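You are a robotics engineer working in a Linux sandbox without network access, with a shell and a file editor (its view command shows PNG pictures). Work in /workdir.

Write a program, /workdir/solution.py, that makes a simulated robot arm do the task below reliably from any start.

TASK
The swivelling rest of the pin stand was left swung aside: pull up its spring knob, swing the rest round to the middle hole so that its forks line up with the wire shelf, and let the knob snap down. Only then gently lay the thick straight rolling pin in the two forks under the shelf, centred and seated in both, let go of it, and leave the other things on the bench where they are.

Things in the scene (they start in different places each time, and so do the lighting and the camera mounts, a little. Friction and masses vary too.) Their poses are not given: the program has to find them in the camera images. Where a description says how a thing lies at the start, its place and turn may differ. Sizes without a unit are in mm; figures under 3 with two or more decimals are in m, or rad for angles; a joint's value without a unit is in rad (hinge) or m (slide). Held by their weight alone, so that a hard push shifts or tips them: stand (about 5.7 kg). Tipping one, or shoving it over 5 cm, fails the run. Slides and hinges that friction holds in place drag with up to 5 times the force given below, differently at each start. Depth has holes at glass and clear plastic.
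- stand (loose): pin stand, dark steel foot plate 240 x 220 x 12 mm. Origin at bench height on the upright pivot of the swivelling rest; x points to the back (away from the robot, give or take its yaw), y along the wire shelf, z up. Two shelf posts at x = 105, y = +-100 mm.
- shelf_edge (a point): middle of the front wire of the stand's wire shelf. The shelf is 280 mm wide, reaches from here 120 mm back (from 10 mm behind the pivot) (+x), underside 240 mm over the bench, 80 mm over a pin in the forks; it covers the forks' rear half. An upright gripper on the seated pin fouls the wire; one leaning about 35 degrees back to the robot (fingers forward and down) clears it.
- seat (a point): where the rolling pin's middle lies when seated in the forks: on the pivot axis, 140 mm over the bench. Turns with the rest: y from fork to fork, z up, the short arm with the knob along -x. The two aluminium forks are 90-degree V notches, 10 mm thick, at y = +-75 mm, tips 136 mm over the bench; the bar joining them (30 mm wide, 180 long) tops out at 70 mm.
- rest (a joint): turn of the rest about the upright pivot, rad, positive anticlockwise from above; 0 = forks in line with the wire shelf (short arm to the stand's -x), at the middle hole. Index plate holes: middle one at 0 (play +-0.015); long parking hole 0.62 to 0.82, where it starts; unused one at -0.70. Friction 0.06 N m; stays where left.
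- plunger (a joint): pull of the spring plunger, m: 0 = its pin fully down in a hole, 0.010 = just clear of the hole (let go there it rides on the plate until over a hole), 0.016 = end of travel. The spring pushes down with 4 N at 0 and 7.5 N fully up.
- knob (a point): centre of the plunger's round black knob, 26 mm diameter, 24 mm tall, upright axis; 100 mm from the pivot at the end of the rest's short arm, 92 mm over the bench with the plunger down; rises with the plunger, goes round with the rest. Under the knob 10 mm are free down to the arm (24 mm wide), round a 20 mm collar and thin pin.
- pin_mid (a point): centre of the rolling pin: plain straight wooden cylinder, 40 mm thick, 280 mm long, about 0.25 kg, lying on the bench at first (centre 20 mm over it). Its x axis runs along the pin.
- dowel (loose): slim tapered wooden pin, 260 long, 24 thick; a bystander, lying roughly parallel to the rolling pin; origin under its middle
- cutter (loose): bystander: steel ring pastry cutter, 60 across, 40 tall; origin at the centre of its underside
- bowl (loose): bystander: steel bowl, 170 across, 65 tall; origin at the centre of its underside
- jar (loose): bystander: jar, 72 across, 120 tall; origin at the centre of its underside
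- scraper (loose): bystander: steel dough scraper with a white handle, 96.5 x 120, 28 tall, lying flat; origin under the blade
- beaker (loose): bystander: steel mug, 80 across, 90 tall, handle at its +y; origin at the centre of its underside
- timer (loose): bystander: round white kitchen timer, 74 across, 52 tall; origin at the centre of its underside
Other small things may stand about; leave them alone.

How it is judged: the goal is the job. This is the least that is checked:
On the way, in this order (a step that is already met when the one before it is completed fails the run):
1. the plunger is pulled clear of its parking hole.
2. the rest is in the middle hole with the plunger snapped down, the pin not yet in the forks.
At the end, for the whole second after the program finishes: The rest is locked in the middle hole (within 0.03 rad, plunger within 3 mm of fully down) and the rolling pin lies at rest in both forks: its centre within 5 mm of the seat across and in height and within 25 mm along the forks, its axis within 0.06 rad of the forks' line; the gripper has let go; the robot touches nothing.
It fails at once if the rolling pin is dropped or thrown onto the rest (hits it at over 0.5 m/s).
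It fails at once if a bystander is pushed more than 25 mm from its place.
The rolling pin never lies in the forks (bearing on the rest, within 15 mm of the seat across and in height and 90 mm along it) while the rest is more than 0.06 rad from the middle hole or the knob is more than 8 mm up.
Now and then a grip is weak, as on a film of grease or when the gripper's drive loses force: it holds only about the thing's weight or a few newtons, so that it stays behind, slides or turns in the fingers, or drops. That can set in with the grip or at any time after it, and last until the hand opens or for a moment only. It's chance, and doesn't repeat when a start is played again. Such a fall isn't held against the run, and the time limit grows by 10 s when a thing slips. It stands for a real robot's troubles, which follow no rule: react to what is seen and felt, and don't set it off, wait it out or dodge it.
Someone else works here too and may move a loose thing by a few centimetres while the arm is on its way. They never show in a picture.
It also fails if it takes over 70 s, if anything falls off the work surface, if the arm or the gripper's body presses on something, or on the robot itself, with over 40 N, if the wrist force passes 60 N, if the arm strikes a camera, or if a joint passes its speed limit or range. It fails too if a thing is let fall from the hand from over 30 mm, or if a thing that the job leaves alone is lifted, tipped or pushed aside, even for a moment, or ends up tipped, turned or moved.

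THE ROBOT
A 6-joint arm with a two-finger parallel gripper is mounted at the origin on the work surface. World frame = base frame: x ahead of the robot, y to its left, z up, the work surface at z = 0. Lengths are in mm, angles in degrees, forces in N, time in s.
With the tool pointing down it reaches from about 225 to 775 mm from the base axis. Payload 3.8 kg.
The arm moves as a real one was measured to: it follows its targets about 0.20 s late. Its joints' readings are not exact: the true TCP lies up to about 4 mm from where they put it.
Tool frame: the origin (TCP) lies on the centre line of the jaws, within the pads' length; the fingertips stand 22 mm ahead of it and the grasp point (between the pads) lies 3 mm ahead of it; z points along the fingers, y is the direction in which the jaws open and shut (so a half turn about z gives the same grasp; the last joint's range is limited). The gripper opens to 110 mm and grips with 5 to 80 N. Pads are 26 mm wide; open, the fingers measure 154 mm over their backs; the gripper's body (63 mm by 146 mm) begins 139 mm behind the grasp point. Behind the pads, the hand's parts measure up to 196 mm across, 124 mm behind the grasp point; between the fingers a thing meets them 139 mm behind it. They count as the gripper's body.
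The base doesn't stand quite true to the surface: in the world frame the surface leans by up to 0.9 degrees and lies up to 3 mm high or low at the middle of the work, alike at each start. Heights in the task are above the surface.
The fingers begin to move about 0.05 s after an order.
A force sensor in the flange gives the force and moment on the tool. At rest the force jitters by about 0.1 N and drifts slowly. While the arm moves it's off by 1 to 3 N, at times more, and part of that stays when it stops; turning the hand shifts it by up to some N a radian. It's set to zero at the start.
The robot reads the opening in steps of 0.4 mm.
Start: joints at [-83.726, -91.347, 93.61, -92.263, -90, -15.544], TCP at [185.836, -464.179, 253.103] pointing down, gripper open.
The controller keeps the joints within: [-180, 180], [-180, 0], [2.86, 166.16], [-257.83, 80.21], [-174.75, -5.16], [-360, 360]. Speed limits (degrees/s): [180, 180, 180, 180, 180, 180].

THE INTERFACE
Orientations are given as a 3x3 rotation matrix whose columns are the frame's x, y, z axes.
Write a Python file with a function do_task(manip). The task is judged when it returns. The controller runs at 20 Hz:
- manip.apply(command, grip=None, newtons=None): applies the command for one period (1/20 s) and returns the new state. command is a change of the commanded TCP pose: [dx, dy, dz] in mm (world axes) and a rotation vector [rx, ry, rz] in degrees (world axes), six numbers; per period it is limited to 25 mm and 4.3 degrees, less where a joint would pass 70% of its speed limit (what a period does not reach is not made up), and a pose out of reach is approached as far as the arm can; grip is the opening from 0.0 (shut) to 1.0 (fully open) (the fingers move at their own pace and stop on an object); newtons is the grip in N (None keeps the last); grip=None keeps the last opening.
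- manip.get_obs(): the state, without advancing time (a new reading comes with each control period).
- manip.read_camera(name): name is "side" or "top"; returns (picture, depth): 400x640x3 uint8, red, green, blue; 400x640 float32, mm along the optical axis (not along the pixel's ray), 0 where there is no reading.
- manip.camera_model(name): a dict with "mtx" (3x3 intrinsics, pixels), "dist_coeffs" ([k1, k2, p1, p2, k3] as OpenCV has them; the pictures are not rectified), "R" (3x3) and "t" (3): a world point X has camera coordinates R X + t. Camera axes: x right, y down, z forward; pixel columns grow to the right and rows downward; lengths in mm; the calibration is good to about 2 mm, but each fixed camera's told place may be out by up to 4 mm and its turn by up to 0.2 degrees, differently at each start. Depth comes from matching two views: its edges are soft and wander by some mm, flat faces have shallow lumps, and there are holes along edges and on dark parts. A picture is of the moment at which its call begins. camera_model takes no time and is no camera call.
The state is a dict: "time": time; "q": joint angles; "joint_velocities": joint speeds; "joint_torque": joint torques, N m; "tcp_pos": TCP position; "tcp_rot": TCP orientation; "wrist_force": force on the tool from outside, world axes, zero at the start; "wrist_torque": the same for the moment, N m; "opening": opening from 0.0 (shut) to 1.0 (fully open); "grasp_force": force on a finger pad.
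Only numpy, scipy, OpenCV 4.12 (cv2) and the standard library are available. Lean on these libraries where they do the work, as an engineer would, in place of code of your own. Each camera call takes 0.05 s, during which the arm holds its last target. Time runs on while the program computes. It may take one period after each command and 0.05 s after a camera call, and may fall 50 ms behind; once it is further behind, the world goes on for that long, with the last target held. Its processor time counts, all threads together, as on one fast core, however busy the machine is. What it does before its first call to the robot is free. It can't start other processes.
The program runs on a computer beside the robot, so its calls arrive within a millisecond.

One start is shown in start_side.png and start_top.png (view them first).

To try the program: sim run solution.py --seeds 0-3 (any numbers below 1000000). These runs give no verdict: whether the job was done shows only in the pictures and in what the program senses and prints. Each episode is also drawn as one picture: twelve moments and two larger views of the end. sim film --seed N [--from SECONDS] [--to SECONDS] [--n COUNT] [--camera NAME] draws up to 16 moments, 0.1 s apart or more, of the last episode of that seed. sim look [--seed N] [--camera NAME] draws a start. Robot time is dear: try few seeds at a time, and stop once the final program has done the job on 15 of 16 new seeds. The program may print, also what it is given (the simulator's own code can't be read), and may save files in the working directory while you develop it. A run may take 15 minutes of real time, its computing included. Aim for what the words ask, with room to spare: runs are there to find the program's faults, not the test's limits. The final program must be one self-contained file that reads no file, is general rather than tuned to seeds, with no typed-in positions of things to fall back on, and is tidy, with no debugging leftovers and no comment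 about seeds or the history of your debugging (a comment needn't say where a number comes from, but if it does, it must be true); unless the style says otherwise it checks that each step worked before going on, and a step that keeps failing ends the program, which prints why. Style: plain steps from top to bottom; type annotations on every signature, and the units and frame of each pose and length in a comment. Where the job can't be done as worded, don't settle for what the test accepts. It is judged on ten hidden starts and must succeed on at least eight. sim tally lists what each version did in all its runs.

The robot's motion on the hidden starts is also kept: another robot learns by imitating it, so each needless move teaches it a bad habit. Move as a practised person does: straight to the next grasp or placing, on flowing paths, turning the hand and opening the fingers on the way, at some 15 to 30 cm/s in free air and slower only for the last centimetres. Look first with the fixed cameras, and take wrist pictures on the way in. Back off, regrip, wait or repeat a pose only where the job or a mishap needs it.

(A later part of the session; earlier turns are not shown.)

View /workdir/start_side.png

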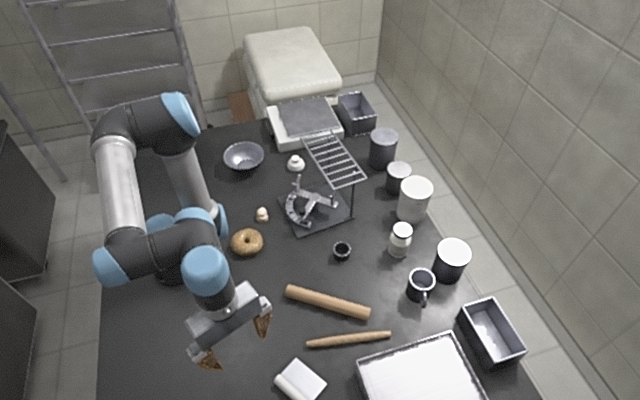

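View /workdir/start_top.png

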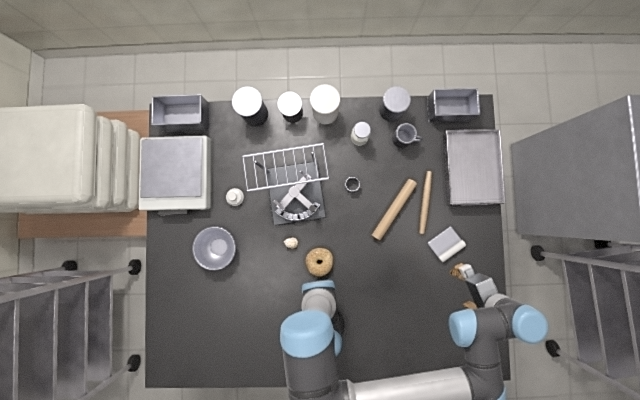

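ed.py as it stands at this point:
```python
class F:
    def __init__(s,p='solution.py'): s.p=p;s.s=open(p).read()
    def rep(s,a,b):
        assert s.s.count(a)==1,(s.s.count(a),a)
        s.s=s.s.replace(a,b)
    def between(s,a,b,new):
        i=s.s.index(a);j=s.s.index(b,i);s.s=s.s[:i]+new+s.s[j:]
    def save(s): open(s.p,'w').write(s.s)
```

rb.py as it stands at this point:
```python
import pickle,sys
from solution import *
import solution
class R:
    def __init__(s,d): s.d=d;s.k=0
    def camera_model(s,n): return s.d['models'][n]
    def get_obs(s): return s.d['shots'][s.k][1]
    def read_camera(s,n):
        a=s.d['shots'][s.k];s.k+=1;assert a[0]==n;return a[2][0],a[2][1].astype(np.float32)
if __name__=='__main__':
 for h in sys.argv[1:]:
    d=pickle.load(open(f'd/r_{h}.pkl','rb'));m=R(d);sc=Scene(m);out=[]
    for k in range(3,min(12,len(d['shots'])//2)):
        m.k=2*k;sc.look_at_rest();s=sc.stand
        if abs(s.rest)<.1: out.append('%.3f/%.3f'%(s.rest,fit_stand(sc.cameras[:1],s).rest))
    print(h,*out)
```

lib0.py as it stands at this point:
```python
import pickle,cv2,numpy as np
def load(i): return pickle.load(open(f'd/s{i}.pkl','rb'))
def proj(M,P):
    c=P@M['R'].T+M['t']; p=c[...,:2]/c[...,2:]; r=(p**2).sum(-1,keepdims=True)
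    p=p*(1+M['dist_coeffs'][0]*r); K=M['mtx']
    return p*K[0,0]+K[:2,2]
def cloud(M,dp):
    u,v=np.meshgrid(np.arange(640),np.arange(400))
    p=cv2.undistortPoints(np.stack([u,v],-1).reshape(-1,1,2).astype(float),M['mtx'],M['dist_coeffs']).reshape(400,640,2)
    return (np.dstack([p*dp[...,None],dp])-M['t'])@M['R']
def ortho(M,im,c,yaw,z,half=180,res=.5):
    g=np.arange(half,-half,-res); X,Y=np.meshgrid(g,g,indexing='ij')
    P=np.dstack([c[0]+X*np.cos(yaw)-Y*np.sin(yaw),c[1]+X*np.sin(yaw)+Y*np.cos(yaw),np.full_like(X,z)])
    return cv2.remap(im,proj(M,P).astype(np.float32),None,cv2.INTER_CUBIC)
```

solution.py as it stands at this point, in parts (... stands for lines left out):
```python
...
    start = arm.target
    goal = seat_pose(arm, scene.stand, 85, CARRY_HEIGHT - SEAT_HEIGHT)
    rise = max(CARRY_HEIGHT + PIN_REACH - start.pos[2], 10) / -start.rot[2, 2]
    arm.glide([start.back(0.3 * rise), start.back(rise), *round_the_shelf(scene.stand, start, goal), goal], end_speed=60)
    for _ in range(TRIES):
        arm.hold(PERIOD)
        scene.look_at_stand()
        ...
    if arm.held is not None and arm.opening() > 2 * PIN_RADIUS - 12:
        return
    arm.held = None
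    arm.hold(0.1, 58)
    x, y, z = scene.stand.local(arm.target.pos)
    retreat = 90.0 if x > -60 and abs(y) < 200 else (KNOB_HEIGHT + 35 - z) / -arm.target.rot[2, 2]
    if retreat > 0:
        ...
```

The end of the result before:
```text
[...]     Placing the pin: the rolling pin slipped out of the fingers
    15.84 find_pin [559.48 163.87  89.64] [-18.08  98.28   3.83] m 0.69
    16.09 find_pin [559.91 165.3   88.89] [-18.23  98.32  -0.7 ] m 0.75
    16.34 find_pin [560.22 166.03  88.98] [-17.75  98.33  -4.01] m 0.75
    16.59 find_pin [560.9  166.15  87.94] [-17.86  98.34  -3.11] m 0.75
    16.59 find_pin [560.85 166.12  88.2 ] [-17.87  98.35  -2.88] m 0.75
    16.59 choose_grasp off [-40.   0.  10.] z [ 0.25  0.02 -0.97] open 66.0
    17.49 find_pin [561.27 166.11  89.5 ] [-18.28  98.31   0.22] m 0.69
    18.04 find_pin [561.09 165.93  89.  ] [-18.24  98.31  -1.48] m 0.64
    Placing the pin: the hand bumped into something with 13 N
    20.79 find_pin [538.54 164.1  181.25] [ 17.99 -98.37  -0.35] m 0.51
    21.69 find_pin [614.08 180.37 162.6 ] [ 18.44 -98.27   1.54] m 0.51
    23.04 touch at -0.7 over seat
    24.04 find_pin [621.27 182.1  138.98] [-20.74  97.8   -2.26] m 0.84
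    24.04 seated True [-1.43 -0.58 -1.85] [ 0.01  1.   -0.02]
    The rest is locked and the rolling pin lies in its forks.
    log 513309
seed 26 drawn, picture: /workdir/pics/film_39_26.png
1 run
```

```bash
cd /workdir; python3 plot.py 601d14 513309 e5e83d 4c2797; python3 - <<'E'
import pickle,numpy as np
np.set_printoptions(precision=1,suppress=True)
d=pickle.load(open('d/r_513309.pkl','rb'));i=[i for n,i in d['ev'] if n=='carry_pin'][1]
for c,g,n,o in d['log'][i-8:i+14]: print(round(o['time'],2),o['tcp_pos'],round(o['opening']*110,1),round(o['grasp_force'],1),o['wrist_force'])
E
```

View /workdir/pics/a.png

View /workdir/pics/film_38_14.png

```text
601d14 min shelf clearance 23.0 at 22.0 knob phase 46.0 max jolt/5 6.8
513309 min shelf clearance 4.0 at 15.6 knob phase 40.0 max jolt/5 13.0
e5e83d min shelf clearance 23.0 at 17.4 knob phase 37.0 max jolt/5 6.4
4c2797 min shelf clearance 22.0 at 17.2 knob phase 47.0 max jolt/5 6.2
18.49 [565.3 126.6  99.8] 65.9 0.0 [-0.2  0.3 -0.5]
18.54 [565.4 126.6  99.5] 65.9 0.0 [-0.4  0.3 -0.2]
18.59 [565.4 126.6  99.3] 57.0 0.0 [-0.2  0.1 -0.5]
18.64 [565.7 126.6  99.4] 40.3 0.1 [-0.2 -0.8  1.2]
18.69 [565.6 126.6  99.3] 38.1 10.0 [1.1 0.5 1. ]
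18.74 [565.7 126.6  99.3] 38.1 10.0 [ 0.8 -0.2  0.8]
18.79 [565.7 126.6  99.3] 36.7 44.9 [0.7 0.2 1.1]
18.84 [565.7 126.6  99.3] 36.7 44.9 [0.9 0.3 1.2]
18.89 [565.7 126.6  99.3] 36.7 44.9 [0.8 0.2 1.2]
18.94 [565.7 126.6  99.3] 36.7 44.9 [1.3 0.6 0.5]
18.99 [565.5 126.6  99.6] 36.7 44.9 [ 2.2  0.6 -1.8]
19.04 [565.2 126.5 100.5] 36.7 44.9 [ 4.9  1.3 -4.9]
19.09 [564.8 126.5 102.5] 36.7 45.0 [ 8.2  1.5 -6.1]
19.14 [564.3 126.4 105.8] 36.7 45.0 [11.1  1.9 -6.6]
19.19 [563.3 126.4 110.3] 36.7 45.0 [10.7  1.1 -6.1]
19.24 [563.1 126.4 113.6] 36.7 44.9 [2.9 0.7 0.6]
19.29 [563.8 126.6 112.5] 36.7 44.9 [-0.3 -0.4 -1.5]
19.34 [564.4 126.6 109.7] 36.7 44.9 [-0.2  0.2 -3.5]
19.39 [565.2 126.7 107.4] 36.7 44.9 [-0.1 -0.  -3.2]
19.44 [565.9 126.8 105.8] 36.7 44.9 [-0.4  0.4 -3.7]
19.49 [566.3 126.8 104.7] 36.7 44.9 [-0.4  0.3 -3.7]
19.54 [566.6 126.9 104.1] 36.7 44.9 [-0.3  0.  -2.9]
```

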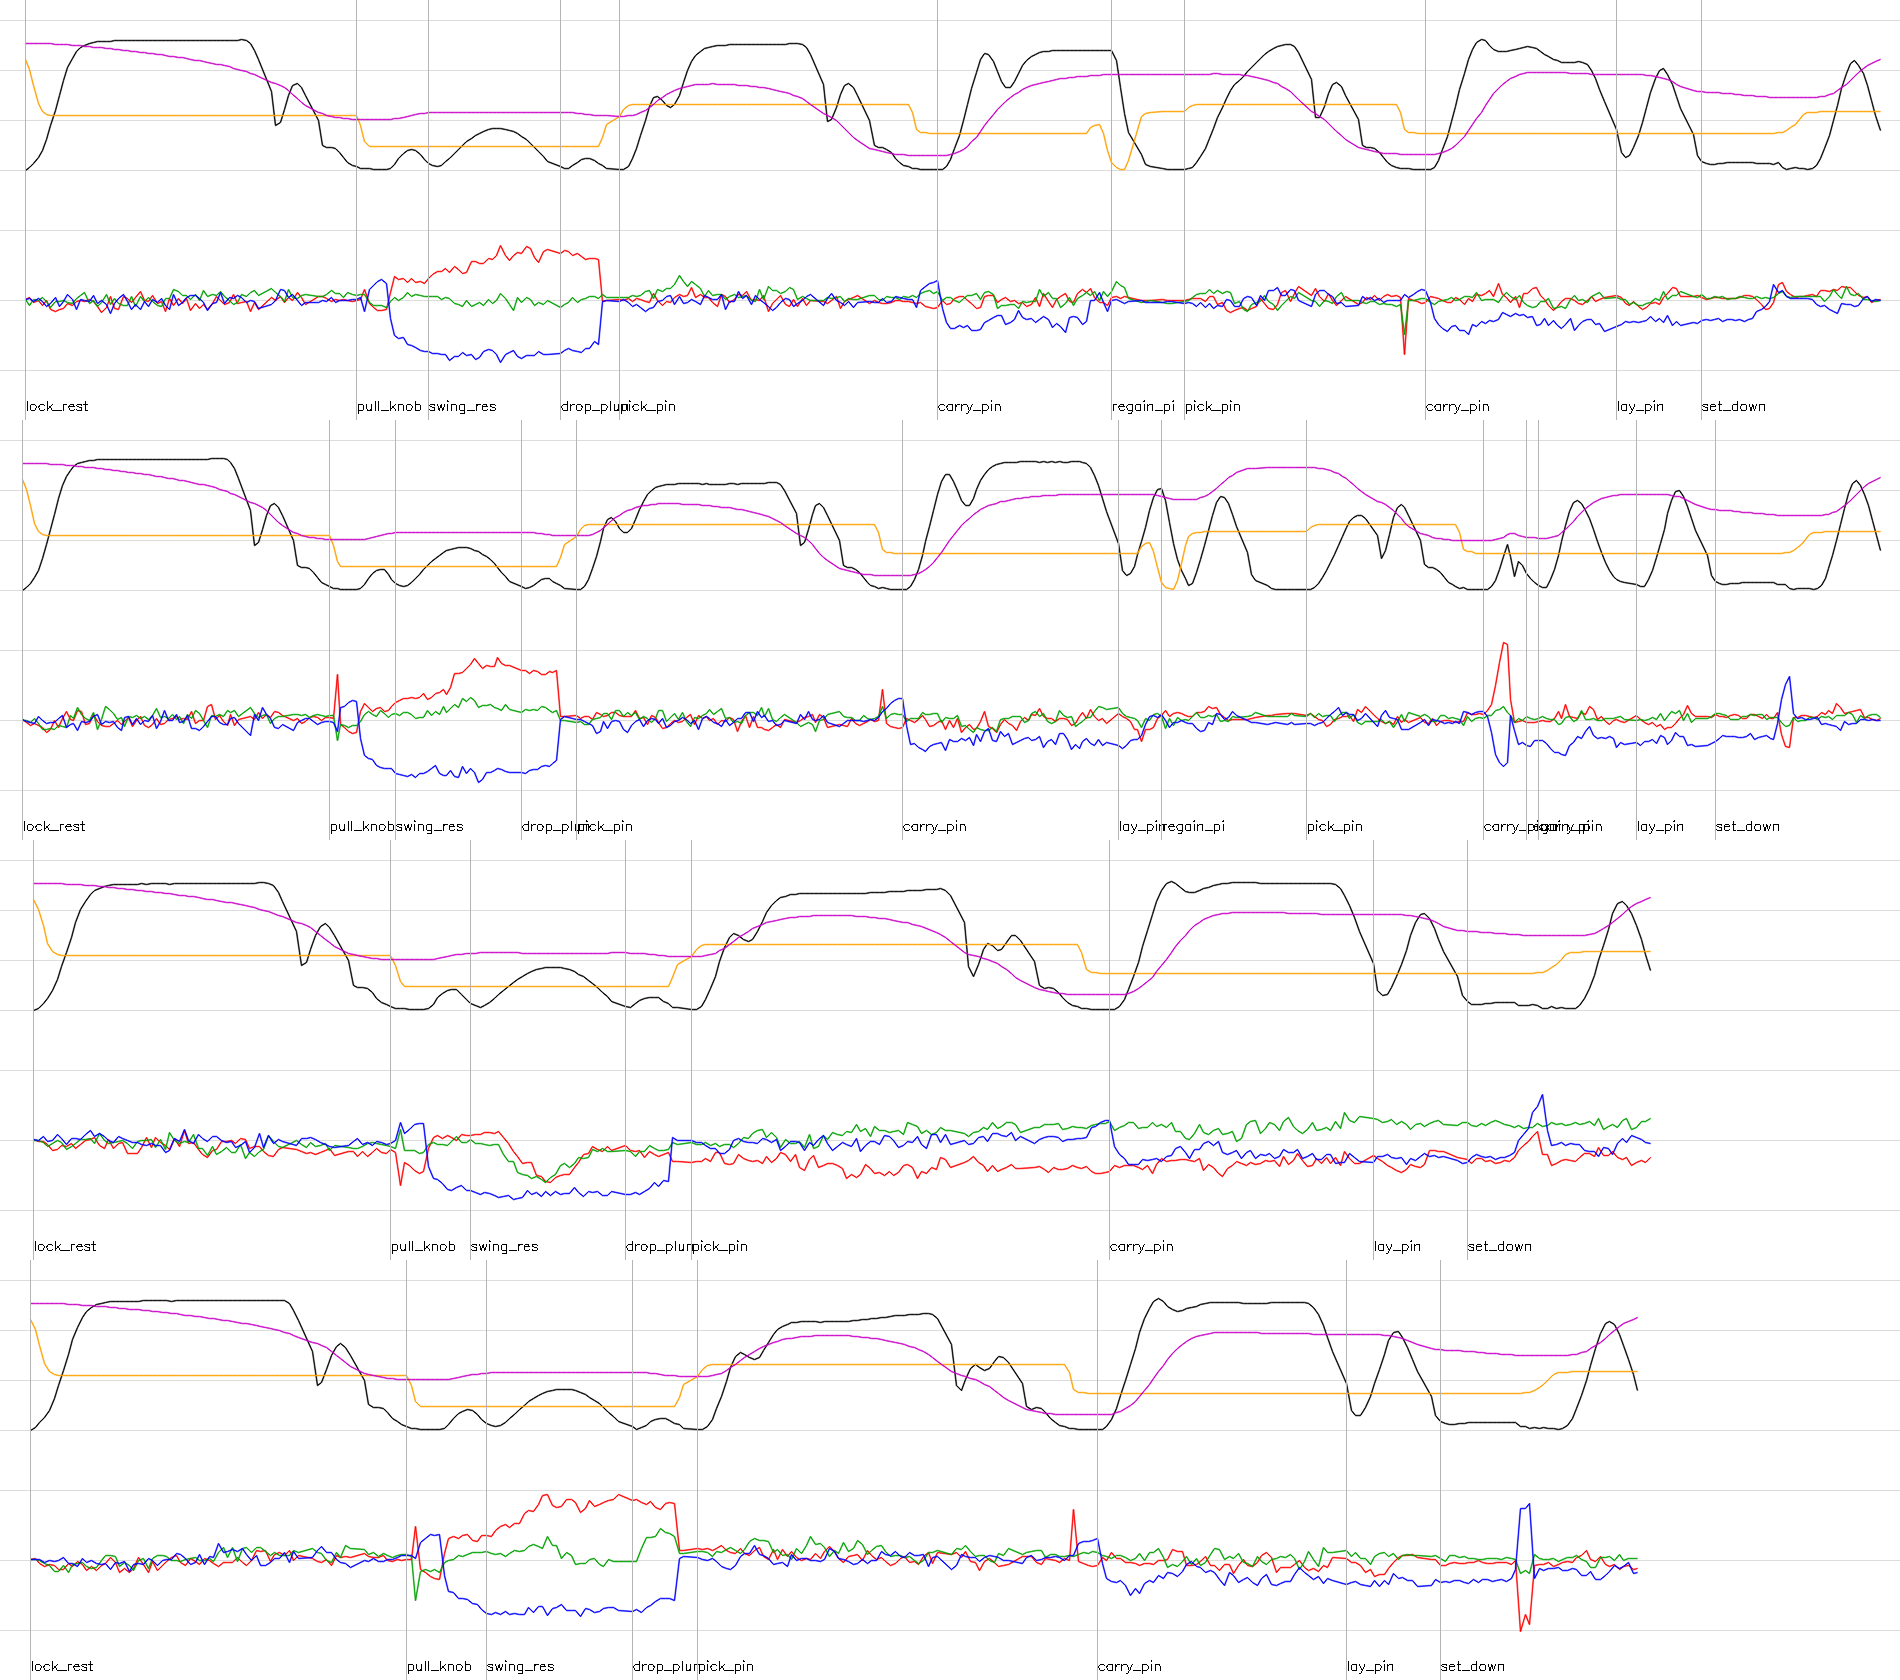

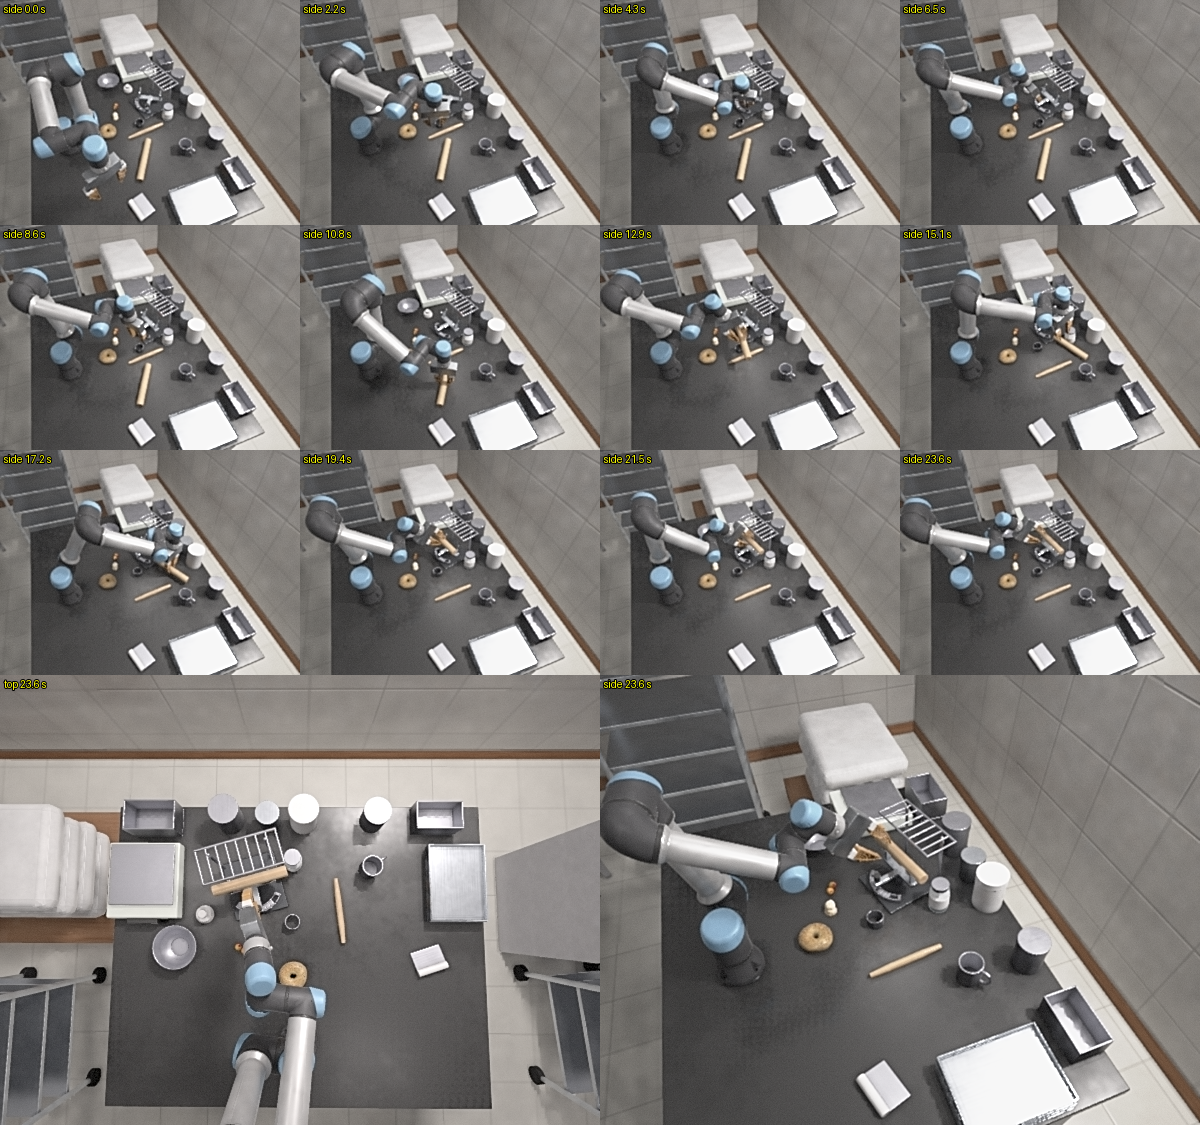

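```bash
cd /workdir; python3 - <<'E'
from ed import F
f=F()
f.rep('''    arm.glide([start.back(0.3 * rise), start.back(rise), *round_the_shelf(scene.stand, start, goal), goal], end_speed=60)
''','''    lift = [start.shifted(0.3 * rise * UP), start.back(rise)]
    arm.glide([*lift, *round_the_shelf(scene.stand, start, goal), goal], end_speed=60)
''')
f.rep("    arm.hold(0.1, 58)\n","    if arm.opening() > 10:  # something may still be between the fingers\n        arm.hold(0.15, max(arm.opening(), 58))\n")
f.save()
E
cat solution.py; awk 'length>120{print FILENAME": "FNR": "length}' solution.py; python3 -m pyflakes solution.py
```

```bash
cd /workdir; cat > kn.py <<'E'
import pickle
from rb import *
import lib0
rows=[]
for h in '657cde f25990 67376e 37cd82 4c2797 f9678e e5e83d 601d14'.split():
    d=pickle.load(open(f'd/r_{h}.pkl','rb'));m=R(d);sc=Scene(m);r=[]
    for k in (0,5):
        m.k=2*k;sc.look_at_rest();s=sc.stand;c=sc.cameras[1]
        K=s.world([-100,0,92],s.rest);sight=unit(K-c.centre);u=unit(np.cross(sight,UP));g=np.arange(-40,40,1/3)
        P=K+g[None,:,None]*u-g[:,None,None]*UP
        im=cv2.cvtColor(np.clip(c.sample(c.grey,P,cv2.INTER_CUBIC)*1.6,0,255).astype(np.uint8),cv2.COLOR_GRAY2BGR)
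        e=-sight[2]/np.hypot(*sight[:2])
        for z in (12,-12): cv2.ellipse(im,(120,120-3*z),(39,int(39*e)),0,180 if z>0 else 0,360 if z>0 else 180,(0,0,255))
        r.append(im)
    rows.append(np.vstack(r))
cv2.imwrite('pics/a.png',np.hstack(rows))
E
python3 kn.py
```

View /workdir/pics/a.png

```text
"""Swing the pin stand's rest to its middle hole, then lay the rolling pin in its forks.

Lengths are in mm, angles in rad, forces in N and times in s unless a comment says otherwise.
Frames: world = robot base. Stand = origin on the pivot at bench height, x to the back, y along
the shelf, z up. Rest = the stand frame turned about z by the rest's angle. Tool = origin at the
TCP, z along the fingers, y along the jaws' travel.
"""
from __future__ import annotations

import copy
from collections import deque
from dataclasses import dataclass, replace
from typing import Any, Callable, Iterator, Sequence

import cv2
import numpy as np
from scipy.interpolate import BSpline
from scipy.spatial.transform import Rotation

cv2.setNumThreads(1)
Array = np.ndarray
UP = np.array([0.0, 0.0, 1.0])
HAND_DOWN = np.diag([1.0, -1.0, -1.0])  # tool axes in the world with the fingers pointing down

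# The things (mm; heights are over the bench).
SHELF_HEIGHT = 243.0       # middle of the shelf's wires
BAR_HEIGHT = 70.0          # top of the rest's bar and short arm
INDEX_HEIGHT = 26.0        # top of the index plate
KNOB_RADIUS = 100.0        # pivot to knob
KNOB_HEIGHT = 92.0         # centre of the knob, plunger down
KNOB_WIDTH = 26.0
SEAT_HEIGHT = 140.0        # centre of the seated rolling pin
PIN_RADIUS = 20.0
PIN_LENGTH = 280.0
WORK_MIDDLE = np.array([500.0, 0.0])  # world x, y of the middle of the arm's reach

# The robot and its moves.
PERIOD = 0.05              # s, control period
FULL_OPENING = 110.0       # mm
GRASP_POINT = 3.0          # mm from the TCP along tool z
CRUISE = 280.0             # mm/s in free air
ACCELERATION = 700.0       # mm/s^2
TURN_LEVER = 230.0         # mm of travel that a turn of the hand by 1 rad counts as
HOVER = 75.0               # mm short of a grasp, along tool z, where the target is checked again
CARRY_HEIGHT = 185.0       # mm over the bench: above forks and bystanders, below the shelf
KNOB_LEAN = np.radians(22)   # keeps the gripper's body clear of the shelf at the knob
SEAT_LEAN = np.radians(43)   # the same at the forks
KNOB_OPENING = 54.0        # mm
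KNOB_PULL = 14.5           # mm: between just clear of the hole and the end of travel
SPRING_PULL = 4.8          # N, the least that shows the raised knob to be in the fingers
PIN_REACH = 10.0           # mm from the TCP to the pin's axis; keeps the fingertips off the bench
TRIES = 5                  # attempts at a step before giving up


class Mishap(Exception):
    """An attempt went wrong in a way that another attempt may put right."""


class Failure(Exception):
    """The job cannot be done; the message says why."""


def unit(v: Array) -> Array:
    """The vector, or each row, scaled to length 1."""
    return v / np.linalg.norm(v, axis=-1, keepdims=True)


def turn_z(angle: float) -> Array:
    """Matrix of a turn about z by `angle` (rad)."""
    c, s = np.cos(angle), np.sin(angle)
    return np.array([[c, -s, 0.0], [s, c, 0.0], [0.0, 0.0, 1.0]])


@dataclass(frozen=True)
class Pose:
    """A pose of the tool frame."""
    pos: Array  # TCP, world, mm
    rot: Array  # columns: the tool's axes in the world

    def back(self, distance: float) -> Pose:
        """This pose drawn back along the fingers by `distance` (mm)."""
        return Pose(self.pos - distance * self.rot[:, 2], self.rot)

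    def local(self, points: Array) -> Array:
        """World points (mm) in this pose's tool frame."""
        return (points - self.pos) @ self.rot

    def shifted(self, offset: Array) -> Pose:
        """This pose moved by `offset` (world, mm)."""
        return Pose(self.pos + offset, self.rot)

    def turn_to(self, other: Pose) -> Array:
        """Rotation vector (world, rad) from this pose to the other."""
        return Rotation.from_matrix(other.rot @ self.rot.T).as_rotvec()

    def near(self, other: Pose, distance: float, angle: float) -> bool:
        """Whether the other pose is within `distance` (mm) and `angle` (rad)."""
        return bool(np.linalg.norm(other.pos - self.pos) < distance and np.linalg.norm(self.turn_to(other)) < angle)


def hand_axes(fingers: Array, jaws: Array, like: Pose) -> Array:
    """Tool axes from the fingers' and jaws' world directions, the way round that is nearer `like`."""
    if np.cross(jaws, fingers)[:2] @ like.rot[:2, 0] < 0:
        jaws = -jaws
    return np.column_stack([np.cross(jaws, fingers), jaws, fingers])


def hand_clearance(points: Array, opening: float) -> Array:
    """How far (mm) points in the tool frame lie outside the hand, with its jaws' gap (mm) filled in."""
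    x, y, z = np.abs(points[..., 0]), np.abs(points[..., 1]), points[..., 2]
    fingers = np.maximum.reduce([x - 13, y - (opening / 2 + 22), z - 22])
    body = np.maximum.reduce([x - 40, y - max(73, opening / 2 + 43), z + 121])
    return np.minimum(fingers, body)


# ---------------------------------------------------------------- cameras

class Camera:
    """A fixed camera and its latest picture."""

    def __init__(self, manip: Any, name: str) -> None:
        model = manip.camera_model(name)
        self.manip, self.name = manip, name
        self.mtx = np.array(model["mtx"], float)
        self.dist = np.array(model["dist_coeffs"], float)
        self.rot = np.array(model["R"], float)            # world axes to camera axes
        self.centre = -self.rot.T @ np.array(model["t"])  # world, mm
        self.grey = self.warmth = self.wood = self.depth = np.zeros((1, 1), np.float32)
        self.depth_scale = 1.0
        self.hand = Pose(np.zeros(3), np.eye(3))          # where the tool was in the picture

    def shoot(self) -> None:
        """Take a picture: brightness, red minus blue, a wood-colour mask and depth (mm)."""
        state = self.manip.get_obs()
        self.hand = Pose(np.array(state["tcp_pos"]), np.array(state["tcp_rot"]))
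        picture, self.depth = self.manip.read_camera(self.name)
        red, green, blue = cv2.split(picture.astype(np.float32))
        self.grey = (red + green + blue) / 3
        self.warmth = red - blue
        unblurred = self.warmth > 0.45 * cv2.dilate(self.warmth, np.ones((7, 7), np.uint8))
        self.wood = (unblurred & (self.warmth > 0.13 * red + 8) & (green > blue + 4) & (red > green)).astype(np.uint8)

    def riding_with_hand(self, hand: Pose) -> Camera:
        """This view as if the tool, and what it holds, had been at `hand` in the picture."""
        turn = hand.rot @ self.hand.rot.T
        moved = copy.copy(self)
        moved.rot, moved.centre = self.rot @ turn.T, hand.pos + turn @ (self.centre - self.hand.pos)
        return moved

    def sample(self, image: Array, points: Array, blend: int = cv2.INTER_LINEAR) -> Array:
        """Values of `image` where the world points (rows x columns x 3, mm) appear in it."""
        local = (points - self.centre) @ self.rot.T
        x, y = local[..., 0] / local[..., 2], local[..., 1] / local[..., 2]
        r2 = x * x + y * y
        k1, k2, p1, p2, k3 = self.dist
        radial = 1 + r2 * (k1 + r2 * (k2 + r2 * k3))
        u = self.mtx[0, 0] * (x * radial + 2 * p1 * x * y + p2 * (r2 + 2 * x * x)) + self.mtx[0, 2]
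        v = self.mtx[1, 1] * (y * radial + 2 * p2 * x * y + p1 * (r2 + 2 * y * y)) + self.mtx[1, 2]
        return cv2.remap(image, u.astype(np.float32), v.astype(np.float32), blend, borderMode=cv2.BORDER_REPLICATE)

    def beyond(self, points: Array) -> Array:
        """How far (mm) past each world point its line of sight meets a surface; very negative at a hole."""
        rays = points - self.centre
        depth = self.sample(self.depth, points[None], cv2.INTER_NEAREST)[0] * self.depth_scale
        return (depth / (rays @ self.rot[2]) - 1) * np.linalg.norm(rays, axis=1)

    def points(self, rows: Array, cols: Array) -> Array:
        """World points (mm) of the given pixels, from their depth."""
        pixels = np.column_stack([cols, rows]).astype(float)[:, None]
        rays = cv2.undistortPoints(pixels, self.mtx, self.dist)[:, 0]
        local = np.column_stack([rays, np.ones(len(rays))]) * self.depth[rows, cols, None] * self.depth_scale
        return local @ self.rot + self.centre


def peak_offsets(response: Array, step: float, floor: float) -> tuple[Array, Array]:
    """Each row's peak, in mm from the row's middle, and whether it is a clear one."""
    middle = response.shape[1] // 2
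    nearness = 1 - 0.4 * (np.arange(-middle, middle + 1) / middle) ** 2
    best = np.argmax(response * nearness, axis=1)
    inner = np.clip(best, 1, 2 * middle - 1)
    before, at, after = (response[np.arange(len(best)), inner + k] for k in (-1, 0, 1))
    fraction = np.clip(0.5 * (after - before) / np.maximum(2 * at - before - after, 1e-3), -1, 1)
    return (inner + fraction - middle) * step, (best == inner) & (at > floor)


def robust_step(jacobian: Array, offsets: Array, weights: Array, damping: Array) -> Array:
    """Damped least-squares step that explains the `offsets` (mm) and discounts stray ones."""
    step = np.zeros(jacobian.shape[1])
    for scale in (8.0, 4.0, 2.0, 2.0):
        weighted = jacobian.T * weights / (1 + ((offsets - jacobian @ step) / scale) ** 2) ** 2
        step = np.linalg.solve(weighted @ jacobian + np.diag(damping), weighted @ offsets)
    return step


@dataclass(frozen=True)
class Bench:
    """The bench top. Depth gives its lean well, but its height worse than the stated z = 0."""
    slope: Array  # dz/dx and dz/dy, world

    def height(self, xy: Array) -> Array:
        """World z (mm) of the bench at world x, y (mm)."""
        return (xy[..., :2] - WORK_MIDDLE) @ self.slope

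    def axes(self) -> Array:
        """Turn that takes the world's z to the bench's normal."""
        return Rotation.from_rotvec([self.slope[1], -self.slope[0], 0.0]).as_matrix()


def measure_bench(cameras: Sequence[Camera]) -> Bench:
    """Fit a plane to the bench in each depth picture, and scale each depth to put it at z = 0."""
    slopes = []
    for camera in cameras:
        rows, cols = np.nonzero(camera.depth[::4, ::4])
        cloud = camera.points(4 * rows, 4 * cols)
        cloud = cloud[np.all(np.abs(cloud - [*WORK_MIDDLE, 0]) < [350, 550, 25], axis=1)]
        design = np.column_stack([cloud[:, :2] - WORK_MIDDLE, np.ones(len(cloud))])
        near = np.ones(len(cloud), bool)
        for band in (12, 8, 6, 6, 6):
            plane = np.linalg.lstsq(design[near], cloud[near, 2], rcond=None)[0]
            near = np.abs(design @ plane - cloud[:, 2]) < band
        slopes.append(plane[:2])
        camera.depth_scale *= camera.centre[2] / (camera.centre[2] - plane[2])
    return Bench(np.mean(slopes, axis=0))


# ---------------------------------------------------------------- finding the stand

@dataclass(frozen=True)
class Stand:
    """Where the stand is and how its rest is turned."""
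    bench: Bench
    xy: Array           # pivot, world, mm
    yaw: float          # world x to stand x, rad
    rest: float         # stand x to rest x, rad
    match: float = 0.0  # share of the model's outline that the pictures bear out

    def axes(self, angle: float = 0.0) -> Array:
        """World axes of the stand frame turned by `angle` (rad) about the pivot."""
        return self.bench.axes() @ turn_z(self.yaw + angle)

    def world(self, local: Array | Sequence[float], angle: float = 0.0) -> Array:
        """World place (mm) of points given (mm) in the stand frame turned by `angle` (rad)."""
        return np.asarray(local, float) @ self.axes(angle).T + [*self.xy, self.bench.height(self.xy)]

    def local(self, points: Array) -> Array:
        """World points (mm) in the stand frame."""
        return (points - self.world([0, 0, 0])) @ self.axes()


def stand_outline() -> tuple[Array, Array, Array, Array]:
    """Points (mm) on the shelf's wires and on the edges of the bright metal parts.

    Returns the points, their outward normals, which of them lie on wires, and which turn with
    the rest. The last are in the rest frame, the others in the stand frame.
    """
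    rows = [(x, y, SHELF_HEIGHT, 1, 0, 1, 0) for x in (10, 130) for y in np.arange(-133, 134, 7)]
    rows += [(x, y, SHELF_HEIGHT, 0, 1, 1, 0) for y in range(-140, 141, 35) for x in range(25, 116, 10)]
    for angle in np.arange(-0.8, 0.81, 0.08):
        out_x, out_y = -np.cos(angle), -np.sin(angle)
        rows += [(r * out_x, r * out_y, INDEX_HEIGHT, s * out_x, s * out_y, 0, 0) for r, s in ((86, -1), (114, 1))]
    for side in (-1, 1):
        rows += [(15 * side, y * end, BAR_HEIGHT, side, 0, 0, 1) for end in (-1, 1) for y in range(24, 65, 5)]
        rows += [(-x, 12 * side, BAR_HEIGHT, 0, side, 0, 1) for x in range(26, 77, 5)]
    table = np.array(rows, float)
    return table[:, :3], np.column_stack([table[:, 3:5], np.zeros(len(table))]), table[:, 5] > 0, table[:, 6] > 0


OUTLINE, OUTLINE_NORMALS, ON_WIRE, ON_REST = stand_outline()


def fit_stand(cameras: Sequence[Camera], stand: Stand, rounds: int = 3) -> Stand:
    """Pull the stand's outline onto the wires and edges within 9 mm of it in the pictures."""
    step = 1.5                          # mm between samples across the outline
    across = step * np.arange(-10, 11)
    for _ in range(rounds):
        points = np.where(ON_REST[:, None], stand.world(OUTLINE, stand.rest), stand.world(OUTLINE))
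        normals = np.where(ON_REST[:, None], OUTLINE_NORMALS @ stand.axes(stand.rest).T,
                           OUTLINE_NORMALS @ stand.axes().T)
        lever = np.cross(points - stand.world([0, 0, 0]), normals)[:, 2]
        jacobian = np.tile(np.column_stack([normals[:, :2], lever, lever * ON_REST]), (len(cameras), 1))
        found = []
        for camera in cameras:
            profile = camera.sample(camera.grey, points[:, None] + across[:, None] * normals[:, None])
            ridge = profile[:, 4:-4] - np.maximum(profile[:, :-8], profile[:, 8:])
            edge = (profile[:, 2:-6] - profile[:, 6:-2]) / 2
            found.append(peak_offsets(np.where(ON_WIRE[:, None], ridge, edge), step, 7.0))
        offsets, clear = (np.concatenate(part) for part in zip(*found))
        # Seen at a slant, the sides of the metal parts blur into their top edges.
        trust = np.concatenate([np.where(ON_WIRE, 1.0, c.rot[2, 2] ** 6) for c in cameras])
        change = robust_step(jacobian, offsets, clear * trust, np.array([0.5, 0.5, 2e3, 1e3]))
        match = np.mean(clear & (np.abs(offsets - jacobian @ change) < 2.5))
        stand = Stand(stand.bench, stand.xy + change[:2], stand.yaw + change[2], stand.rest + change[3], match)
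    return stand


def search_stand(cameras: Sequence[Camera], around: Stand, reach: float, turns: Array) -> Stand:
    """Best match of shelf and index plate within `reach` (mm) and `turns` (rad) of `around`."""
    cell, half = 4.0, 40                # mm per cell; half the template's side in cells
    margin = int(reach / cell)
    line = cell * np.arange(-half - margin, half + margin + 1)
    x, y = np.meshgrid(line, line, indexing="ij")
    layers = []
< truncated lines 303-710 >
...rest), rot).back(GRASP_POINT), KNOB_OPENING)


def hand_angle(stand: Stand, pose: Pose) -> float:
    """The rest's angle (rad) at which the knob would be between the pads of a hand at `pose`."""
    x, y, _ = stand.local(pose.back(-GRASP_POINT).pos)
    return float(np.arctan2(-y, -x))


def swung(pose: Pose, stand: Stand, angle: float) -> Pose:
    """The pose carried round the stand's pivot by `angle` (rad)."""
    turn, pivot = stand.axes(angle) @ stand.axes().T, stand.world([0, 0, 0])
    return Pose(pivot + turn @ (pose.pos - pivot), turn @ pose.rot)


def pull_knob(arm: Arm, stand: Stand, unloaded: Array) -> None:
    """Grip the knob and pull it up; its spring must then be felt. `unloaded` is the free hand's force (N)."""
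    arm.grip(KNOB_WIDTH, 25)
    low = arm.target
    parked = stand.rest > 0.6  # elsewhere the plunger may be riding on the plate, near the end of its travel
    for lift in np.linspace(0, KNOB_PULL, 7 if parked else 25)[1:]:
        arm.step(low.shifted(lift * UP))
        if not parked and (unloaded - arm.force())[2] > 12:
            arm.step(arm.pose().shifted(-1.5 * UP))
            break
    arm.hold(0.2)
    pull = (unloaded - arm.force())[2]
    if pull < SPRING_PULL:
        raise Mishap(f"the knob did not come up with the fingers (pull {pull:.1f} N)")


def swing_rest(arm: Arm, stand: Stand, unloaded: Array) -> None:
    """Carry the raised knob along its arc to the middle hole, giving way along the radius."""
    start, start_force = arm.target, arm.force()
    give = 0.0  # mm towards the pivot
    count = round((0.5 + 1.1 * abs(stand.rest)) / PERIOD)
    for t in np.linspace(0, 1, count + 1)[1:]:
        turn = -stand.rest * t * t * (3 - 2 * t)
        axes = stand.axes(stand.rest + turn)
        _, drag, push = (arm.steady_force() - unloaded) @ axes
        if -push < SPRING_PULL:
            raise Mishap("the knob slipped down in the fingers")
        if abs(drag) > 8:
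            raise Mishap("the rest does not swing freely")
        radial = (arm.force() - start_force) @ axes[:, 0]
        give += 0.025 * (radial - np.clip(radial, -2, 2))
        arm.step(swung(start, stand, turn).shifted(give * axes[:, 0]))
    arm.hold(0.15)


def drop_plunger(arm: Arm, scene: Scene, unloaded: Array) -> bool:
    """Aim the plunger by sight, lead it half way into the hole and let it snap down.

    Returns whether it was felt to enter: on the plate, its spring would have stopped pulling.
    """
    start = arm.target
    rest = scene.look_at_rest()
    still_to_come = hand_angle(scene.stand, start) - hand_angle(scene.stand, scene.cameras[0].hand)
    miss = rest + still_to_come
    if abs(miss) > 0.15:
        raise Mishap(f"the rest did not come along with the hand ({miss:.2f} rad are left)")
    entered = True
    for share, sink in [(0.4, 0.5), (0.8, 1.5), (1, 3), (1, 4.5), (1, 6), (1, 7.5), (1, 7.5), (1, 7.5), (1, 7.5)]:
        arm.step(swung(start, scene.stand, -share * miss).shifted(-sink * UP))  # sink: mm
        if (unloaded - arm.force())[2] < 2:
            entered = False
            break
    arm.hold(0.15, KNOB_OPENING)
    return entered


def lock_rest(arm: Arm, scene: Scene) -> None:
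    """One attempt at taking the rest from where it is to the middle hole."""
    approach(arm, scene.stand, knob_grasp(scene.stand, arm.target),
             lambda planned: knob_grasp(scene.look_at_stand(), planned.pose))
    unloaded = arm.steady_force()
    pull_knob(arm, scene.stand, unloaded)
    swing_rest(arm, scene.stand, unloaded)
    entered = drop_plunger(arm, scene, unloaded)
    rest = scene.look_at_rest()
    if abs(rest) > (0.05 if entered else 0.028):  # so near the hole, the spring draws the plunger in
        raise Mishap(f"the rest stopped {rest:.2f} rad from the middle hole")


def release_knob(arm: Arm, scene: Scene) -> None:
    """After a mishap: let go, and see how the rest stands now."""
    arm.step(arm.pose(), KNOB_OPENING)
    arm.hold(0.2)
    scene.look_at_rest()


# ---------------------------------------------------------------- moving the rolling pin

def stand_obstacles() -> Array:
    """Points (mm, stand frame) on the parts of the locked stand that a hand could hit."""
    def rod(start: Sequence[float], end: Sequence[float]) -> Array:
        return np.linspace(start, end, int(np.linalg.norm(np.subtract(end, start)) / 10) + 2)

    parts = [rod((x, -150, z), (x, 150, z)) for x in (0, 60, 130) for z in (SHELF_HEIGHT - 12, SHELF_HEIGHT + 10)]
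    parts += [rod((x, -110, 12), (x, 110, 12)) for x in range(-120, 121, 24)]
    parts += [np.array([(-r * np.cos(a), -r * np.sin(a), INDEX_HEIGHT) for r in (86, 114) for a in np.arange(-1, 1, 0.1)])]
    for side in (-1, 1):
        parts += [rod((105, 100 * side, 12), (105, 100 * side, SHELF_HEIGHT)),                      # posts
                  rod((15 * side, -90, BAR_HEIGHT), (15 * side, 90, BAR_HEIGHT)),                   # bar
                  rod((-112, 12 * side, BAR_HEIGHT), (-15, 12 * side, BAR_HEIGHT)),                 # short arm
                  rod((-112, 12 * side, KNOB_HEIGHT + 12), (-88, 12 * side, KNOB_HEIGHT + 12))]     # knob
        parts += [rod((0, 75 * side, 105), tip) for tip in
                  ((-28, 75 * side, 136), (28, 75 * side, 136), (0, 75 * side, BAR_HEIGHT))]        # forks
    return np.vstack(parts)


def pin_grasp(pin: Pin, offset: float, fingers: Array, like: Pose) -> Pose:
    """The grasp `offset` (mm) along the pin from its centre, the fingers pointing near `fingers` (world)."""
    jaws = unit(np.cross(fingers, pin.axis))
    rot = hand_axes(unit(np.cross(pin.axis, jaws)), jaws, like)
    return Pose(pin.centre + offset * pin.axis, rot).back(PIN_REACH)


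def choose_grasp(scene: Scene, pin: Pin, like: Pose) -> Grasp:
    """The most central, upright grasp that leaves the hand room."""
    top = scene.cameras[0]
    rows, cols = np.nonzero(top.depth[::2, ::2])
    cloud = top.points(2 * rows, 2 * cols)
    # Next to the arm's outline, depth is blurred into heights at which there is nothing.
    nearest = cv2.erode(np.where(top.depth > 0, top.depth, np.float32(1e4)), np.ones((11, 11), np.uint8))
    sharp = (top.depth - nearest)[2 * rows, 2 * cols] < 140
    cloud = cloud[sharp & (np.linalg.norm((cloud - pin.centre)[:, :2], axis=1) < 180)]
    height = cloud[:, 2] - scene.bench.height(cloud)
    others = cloud[(height > 14) & (height < 135)
                   & (np.linalg.norm(np.cross(cloud - pin.centre, pin.axis), axis=1) > PIN_RADIUS + 14)
                   & (hand_clearance(top.hand.local(cloud), FULL_OPENING) > 25)
                   & (np.abs(scene.stand.local(cloud)[:, :2]).max(axis=1) > 130)]
    obstacles = np.vstack([others, scene.stand.world(stand_obstacles())])
    choices = []
    for lean in SEAT_LEAN * np.array([0, -1 / 3, 1 / 3, -2 / 3, 2 / 3, -1, 1]):
        central = pin_grasp(pin, 0, Rotation.from_rotvec(lean * pin.axis).apply(-UP), like)
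        for offset in (0, -20, 20, -40, 40, -70, 70, -100, 100):
            grasp = central.shifted(offset * pin.axis)
            local = grasp.local(obstacles)
            for opening in (66.0, 54.0):
                tip = grasp.pos + 22 * grasp.rot[:, 2]
                over_bench = tip[2] - scene.bench.height(tip) - np.abs(grasp.rot[2, :2]) @ [13, opening / 2 + 8]
                room = min(hand_clearance(local, opening).min(), 3 * (over_bench - 4), 3.0)
                choices.append((room - 0.12 * abs(offset) - 5 * abs(lean) + 0.15 * (opening - 66), Grasp(grasp, opening)))
        if max(choice[0] for choice in choices) > 0:
            break
    return max(choices, key=lambda choice: choice[0])[1]


def pick_pin(arm: Arm, scene: Scene, pin: Pin) -> None:
    """Go to the pin and grip it."""
    def aim(planned: Grasp) -> Grasp:
        nonlocal pin
        seen = scene.look_at_pin()
        if seen is None or pin.near(seen, 5, 0.05):
            return planned
        pin = seen
        return choose_grasp(scene, pin, planned.pose)

    approach(arm, scene.stand, choose_grasp(scene, pin, arm.target), aim)
    arm.grip(2 * PIN_RADIUS, 45)
    arm.held = Pin(arm.target.local(pin.centre) * [1, 0, 1], np.array([1.0, 0.0, 0.0]))
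    scene.pin_spot = scene.pin_spot or pin


def holding_pose(held: Pin, centre: Array, rot: Array) -> Pose:
    """The pose near the axes `rot` that holds the pin (`held`, tool frame) along their x, at `centre` (world)."""
    rot = rot @ Rotation.from_euler("y", np.arctan(held.axis[2] / held.axis[0])).as_matrix()
    return Pose(centre - rot @ held.centre, rot)


def seat_pose(arm: Arm, stand: Stand, ahead: float, above: float) -> Pose:
    """The leaning pose that holds the pin `ahead` (mm) in front of the seat and `above` (mm) it."""
    sin, cos = np.sin(SEAT_LEAN), np.cos(SEAT_LEAN)
    rot = hand_axes(stand.axes() @ [sin, 0, -cos], stand.axes() @ [cos, 0, sin], arm.target)
    return holding_pose(arm.held, stand.world([-ahead, 0, SEAT_HEIGHT + above]), rot)


def see_held_pin(scene: Scene, held: Pin) -> Pin:
    """The pin in the tool frame as the latest pictures show it, `held` being what is expected."""
    hand = scene.cameras[0].hand
    views = [camera.riding_with_hand(hand) for camera in scene.cameras]
    pin = find_pin(views, scene.bench, Pin(hand.pos + hand.rot @ held.centre, hand.rot @ held.axis))
    if pin is None or abs(hand.local(pin.centre)[1]) > 15:
        raise Mishap("the rolling pin is not to be seen between the fingers")
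    seen = Pin(hand.local(pin.centre), unit(pin.axis @ hand.rot * [1, 0, 1]))  # the pads keep it square to y
    return replace(seen, axis=held.axis) if seen.near(held, np.inf, 0.06) else seen


def set_down(arm: Arm, depth: float) -> None:
    """Go slowly down by at most `depth` (mm) until the held pin bears on something, and let go."""
    unloaded = arm.steady_force()
    step = 15 * PERIOD  # mm per period
    for _ in range(round(depth / step)):
        arm.step(arm.target.shifted(-step * UP))
        arm.mind_pin()
        if (arm.force() - unloaded)[2] > 5:
            touch, arm.held = arm.pose(), None
            for opening in (38, 41, 44, 48, 54, 58, 58):
                arm.step(touch, opening, 10)
            return
    raise Mishap("the rolling pin met nothing to lie on")


def carry_pin(arm: Arm, scene: Scene) -> None:
    """Bring the pin in front of the forks, and see there how it lies in the fingers."""
    start = arm.target
    goal = seat_pose(arm, scene.stand, 85, CARRY_HEIGHT - SEAT_HEIGHT)
    rise = max(CARRY_HEIGHT + PIN_REACH - start.pos[2], 10) / -start.rot[2, 2]
    lift = [start.shifted(0.3 * rise * UP), start.back(rise)]
    arm.glide([*lift, *round_the_shelf(scene.stand, start, goal), goal], end_speed=60)
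    for _ in range(TRIES):
        arm.hold(PERIOD)
        scene.look_at_stand()
        arm.held = see_held_pin(scene, arm.held)
        if abs(arm.held.centre[0]) > 50 or abs(arm.held.axis[2]) > 0.45:
            put_pin_back(arm, scene)
            raise Mishap("the rolling pin was held too far off centre or askew, and was laid down again")
        planned, goal = goal, seat_pose(arm, scene.stand, 85, CARRY_HEIGHT - SEAT_HEIGHT)
        if goal.near(planned, 15, 0.1):
            return
        arm.glide([goal])


def put_pin_back(arm: Arm, scene: Scene) -> None:
    """Lay the held pin level on the spot where it first lay."""
    spot = holding_pose(arm.held, scene.pin_spot.centre, pin_grasp(scene.pin_spot, 0, -UP, arm.target).rot)
    high = spot.shifted((CARRY_HEIGHT - PIN_RADIUS) * UP)
    arm.glide([*round_the_shelf(scene.stand, arm.target, high), high, spot.shifted(60 * UP), spot.shifted(12 * UP)])
    arm.hold(0.3)
    set_down(arm, 28)


def lay_pin(arm: Arm, scene: Scene) -> None:
    """Take the held pin in under the shelf, lower it into the forks and draw back."""
    stand = scene.stand
    arm.glide([seat_pose(arm, stand, ahead, above) for ahead, above in ((30, 38), (0, 28), (0, 10))])
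    if np.linalg.norm(scene.look_at_stand().xy - stand.xy) > 6:
        raise Mishap("the stand was moved just as the pin came to it")
    if not see_held_pin(scene, arm.held).near(arm.held, 9, 0.1):
        raise Mishap("the rolling pin shifted in the fingers")
    arm.hold(0.1)
    set_down(arm, 25)
    arm.glide([arm.target.back(110)])
    arm.hold(0.1)


def seated(stand: Stand, pin: Pin | None) -> bool:
    """Whether the pin is seen centred in both forks; the limits (mm, rad) allow for the cameras' errors."""
    if pin is None:
        return False
    off = np.abs(stand.local(pin.centre) - [0, 0, SEAT_HEIGHT])
    skew, _, tilt = np.abs(pin.axis @ stand.axes())
    return bool(np.all(off < [5, 15, 9]) and skew < 0.055 and tilt < 0.1)


def place_pin(arm: Arm, scene: Scene) -> None:
    """One attempt at getting the pin into the forks, starting from the latest pictures."""
    if arm.held is None:
        pin = scene.see_pin()
        if seated(scene.stand, pin):
            return
        if pin is None:
            arm.glide([arm.target.back(60), *round_the_shelf(scene.stand, arm.target, arm.home), arm.home])
            raise Mishap("the rolling pin is not to be seen; the arm has moved out of the view")
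        pick_pin(arm, scene, pin)
    carry_pin(arm, scene)
    lay_pin(arm, scene)
    scene.pin = Pin(scene.stand.world([0, 0, SEAT_HEIGHT]), scene.stand.axes()[:, 1])
    scene.look_at_stand()
    if not seated(scene.stand, scene.see_pin()):
        raise Mishap("the rolling pin is not seen seated in the forks")


def regain_pin(arm: Arm, scene: Scene) -> None:
    """After a mishap: unless the pin is still held, open, draw clear and watch until it lies still."""
    arm.hold(0.15)
    if arm.held is not None and arm.opening() > 2 * PIN_RADIUS - 12:
        return
    arm.held = None
    if arm.opening() > 10:  # something may still be between the fingers
        arm.hold(0.15, max(arm.opening(), 58))
    x, y, z = scene.stand.local(arm.target.pos)
    retreat = 90.0 if x > -60 and abs(y) < 200 else (KNOB_HEIGHT + 35 - z) / -arm.target.rot[2, 2]
    if retreat > 0:
        arm.glide([arm.target.back(retreat)])
    before = scene.look_at_pin()
    for _ in range(25):
        arm.hold(0.15)
        pin = scene.look_at_pin()
        if pin is None or (before is not None and pin.near(before, 2, 0.03)):
            break
        before = pin
    scene.stand = follow_stand(scene.cameras, scene.stand)


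def do_task(manip: Any) -> None:
    """Look, lock the rest in its middle hole, then lay the rolling pin in its forks."""
    try:
        scene = Scene(manip)
        arm = Arm(manip)
        keep_trying("Locking the rest", lambda: lock_rest(arm, scene), lambda: release_knob(arm, scene))
        keep_trying("Placing the pin", lambda: place_pin(arm, scene), lambda: regain_pin(arm, scene))
        print("The rest is locked and the rolling pin lies in its forks.")
    except Failure as failure:
        print(f"Stopped: {failure}.")
solution.py: 318: 121
solution.py: 810: 123
solution.py: 853: 122
```

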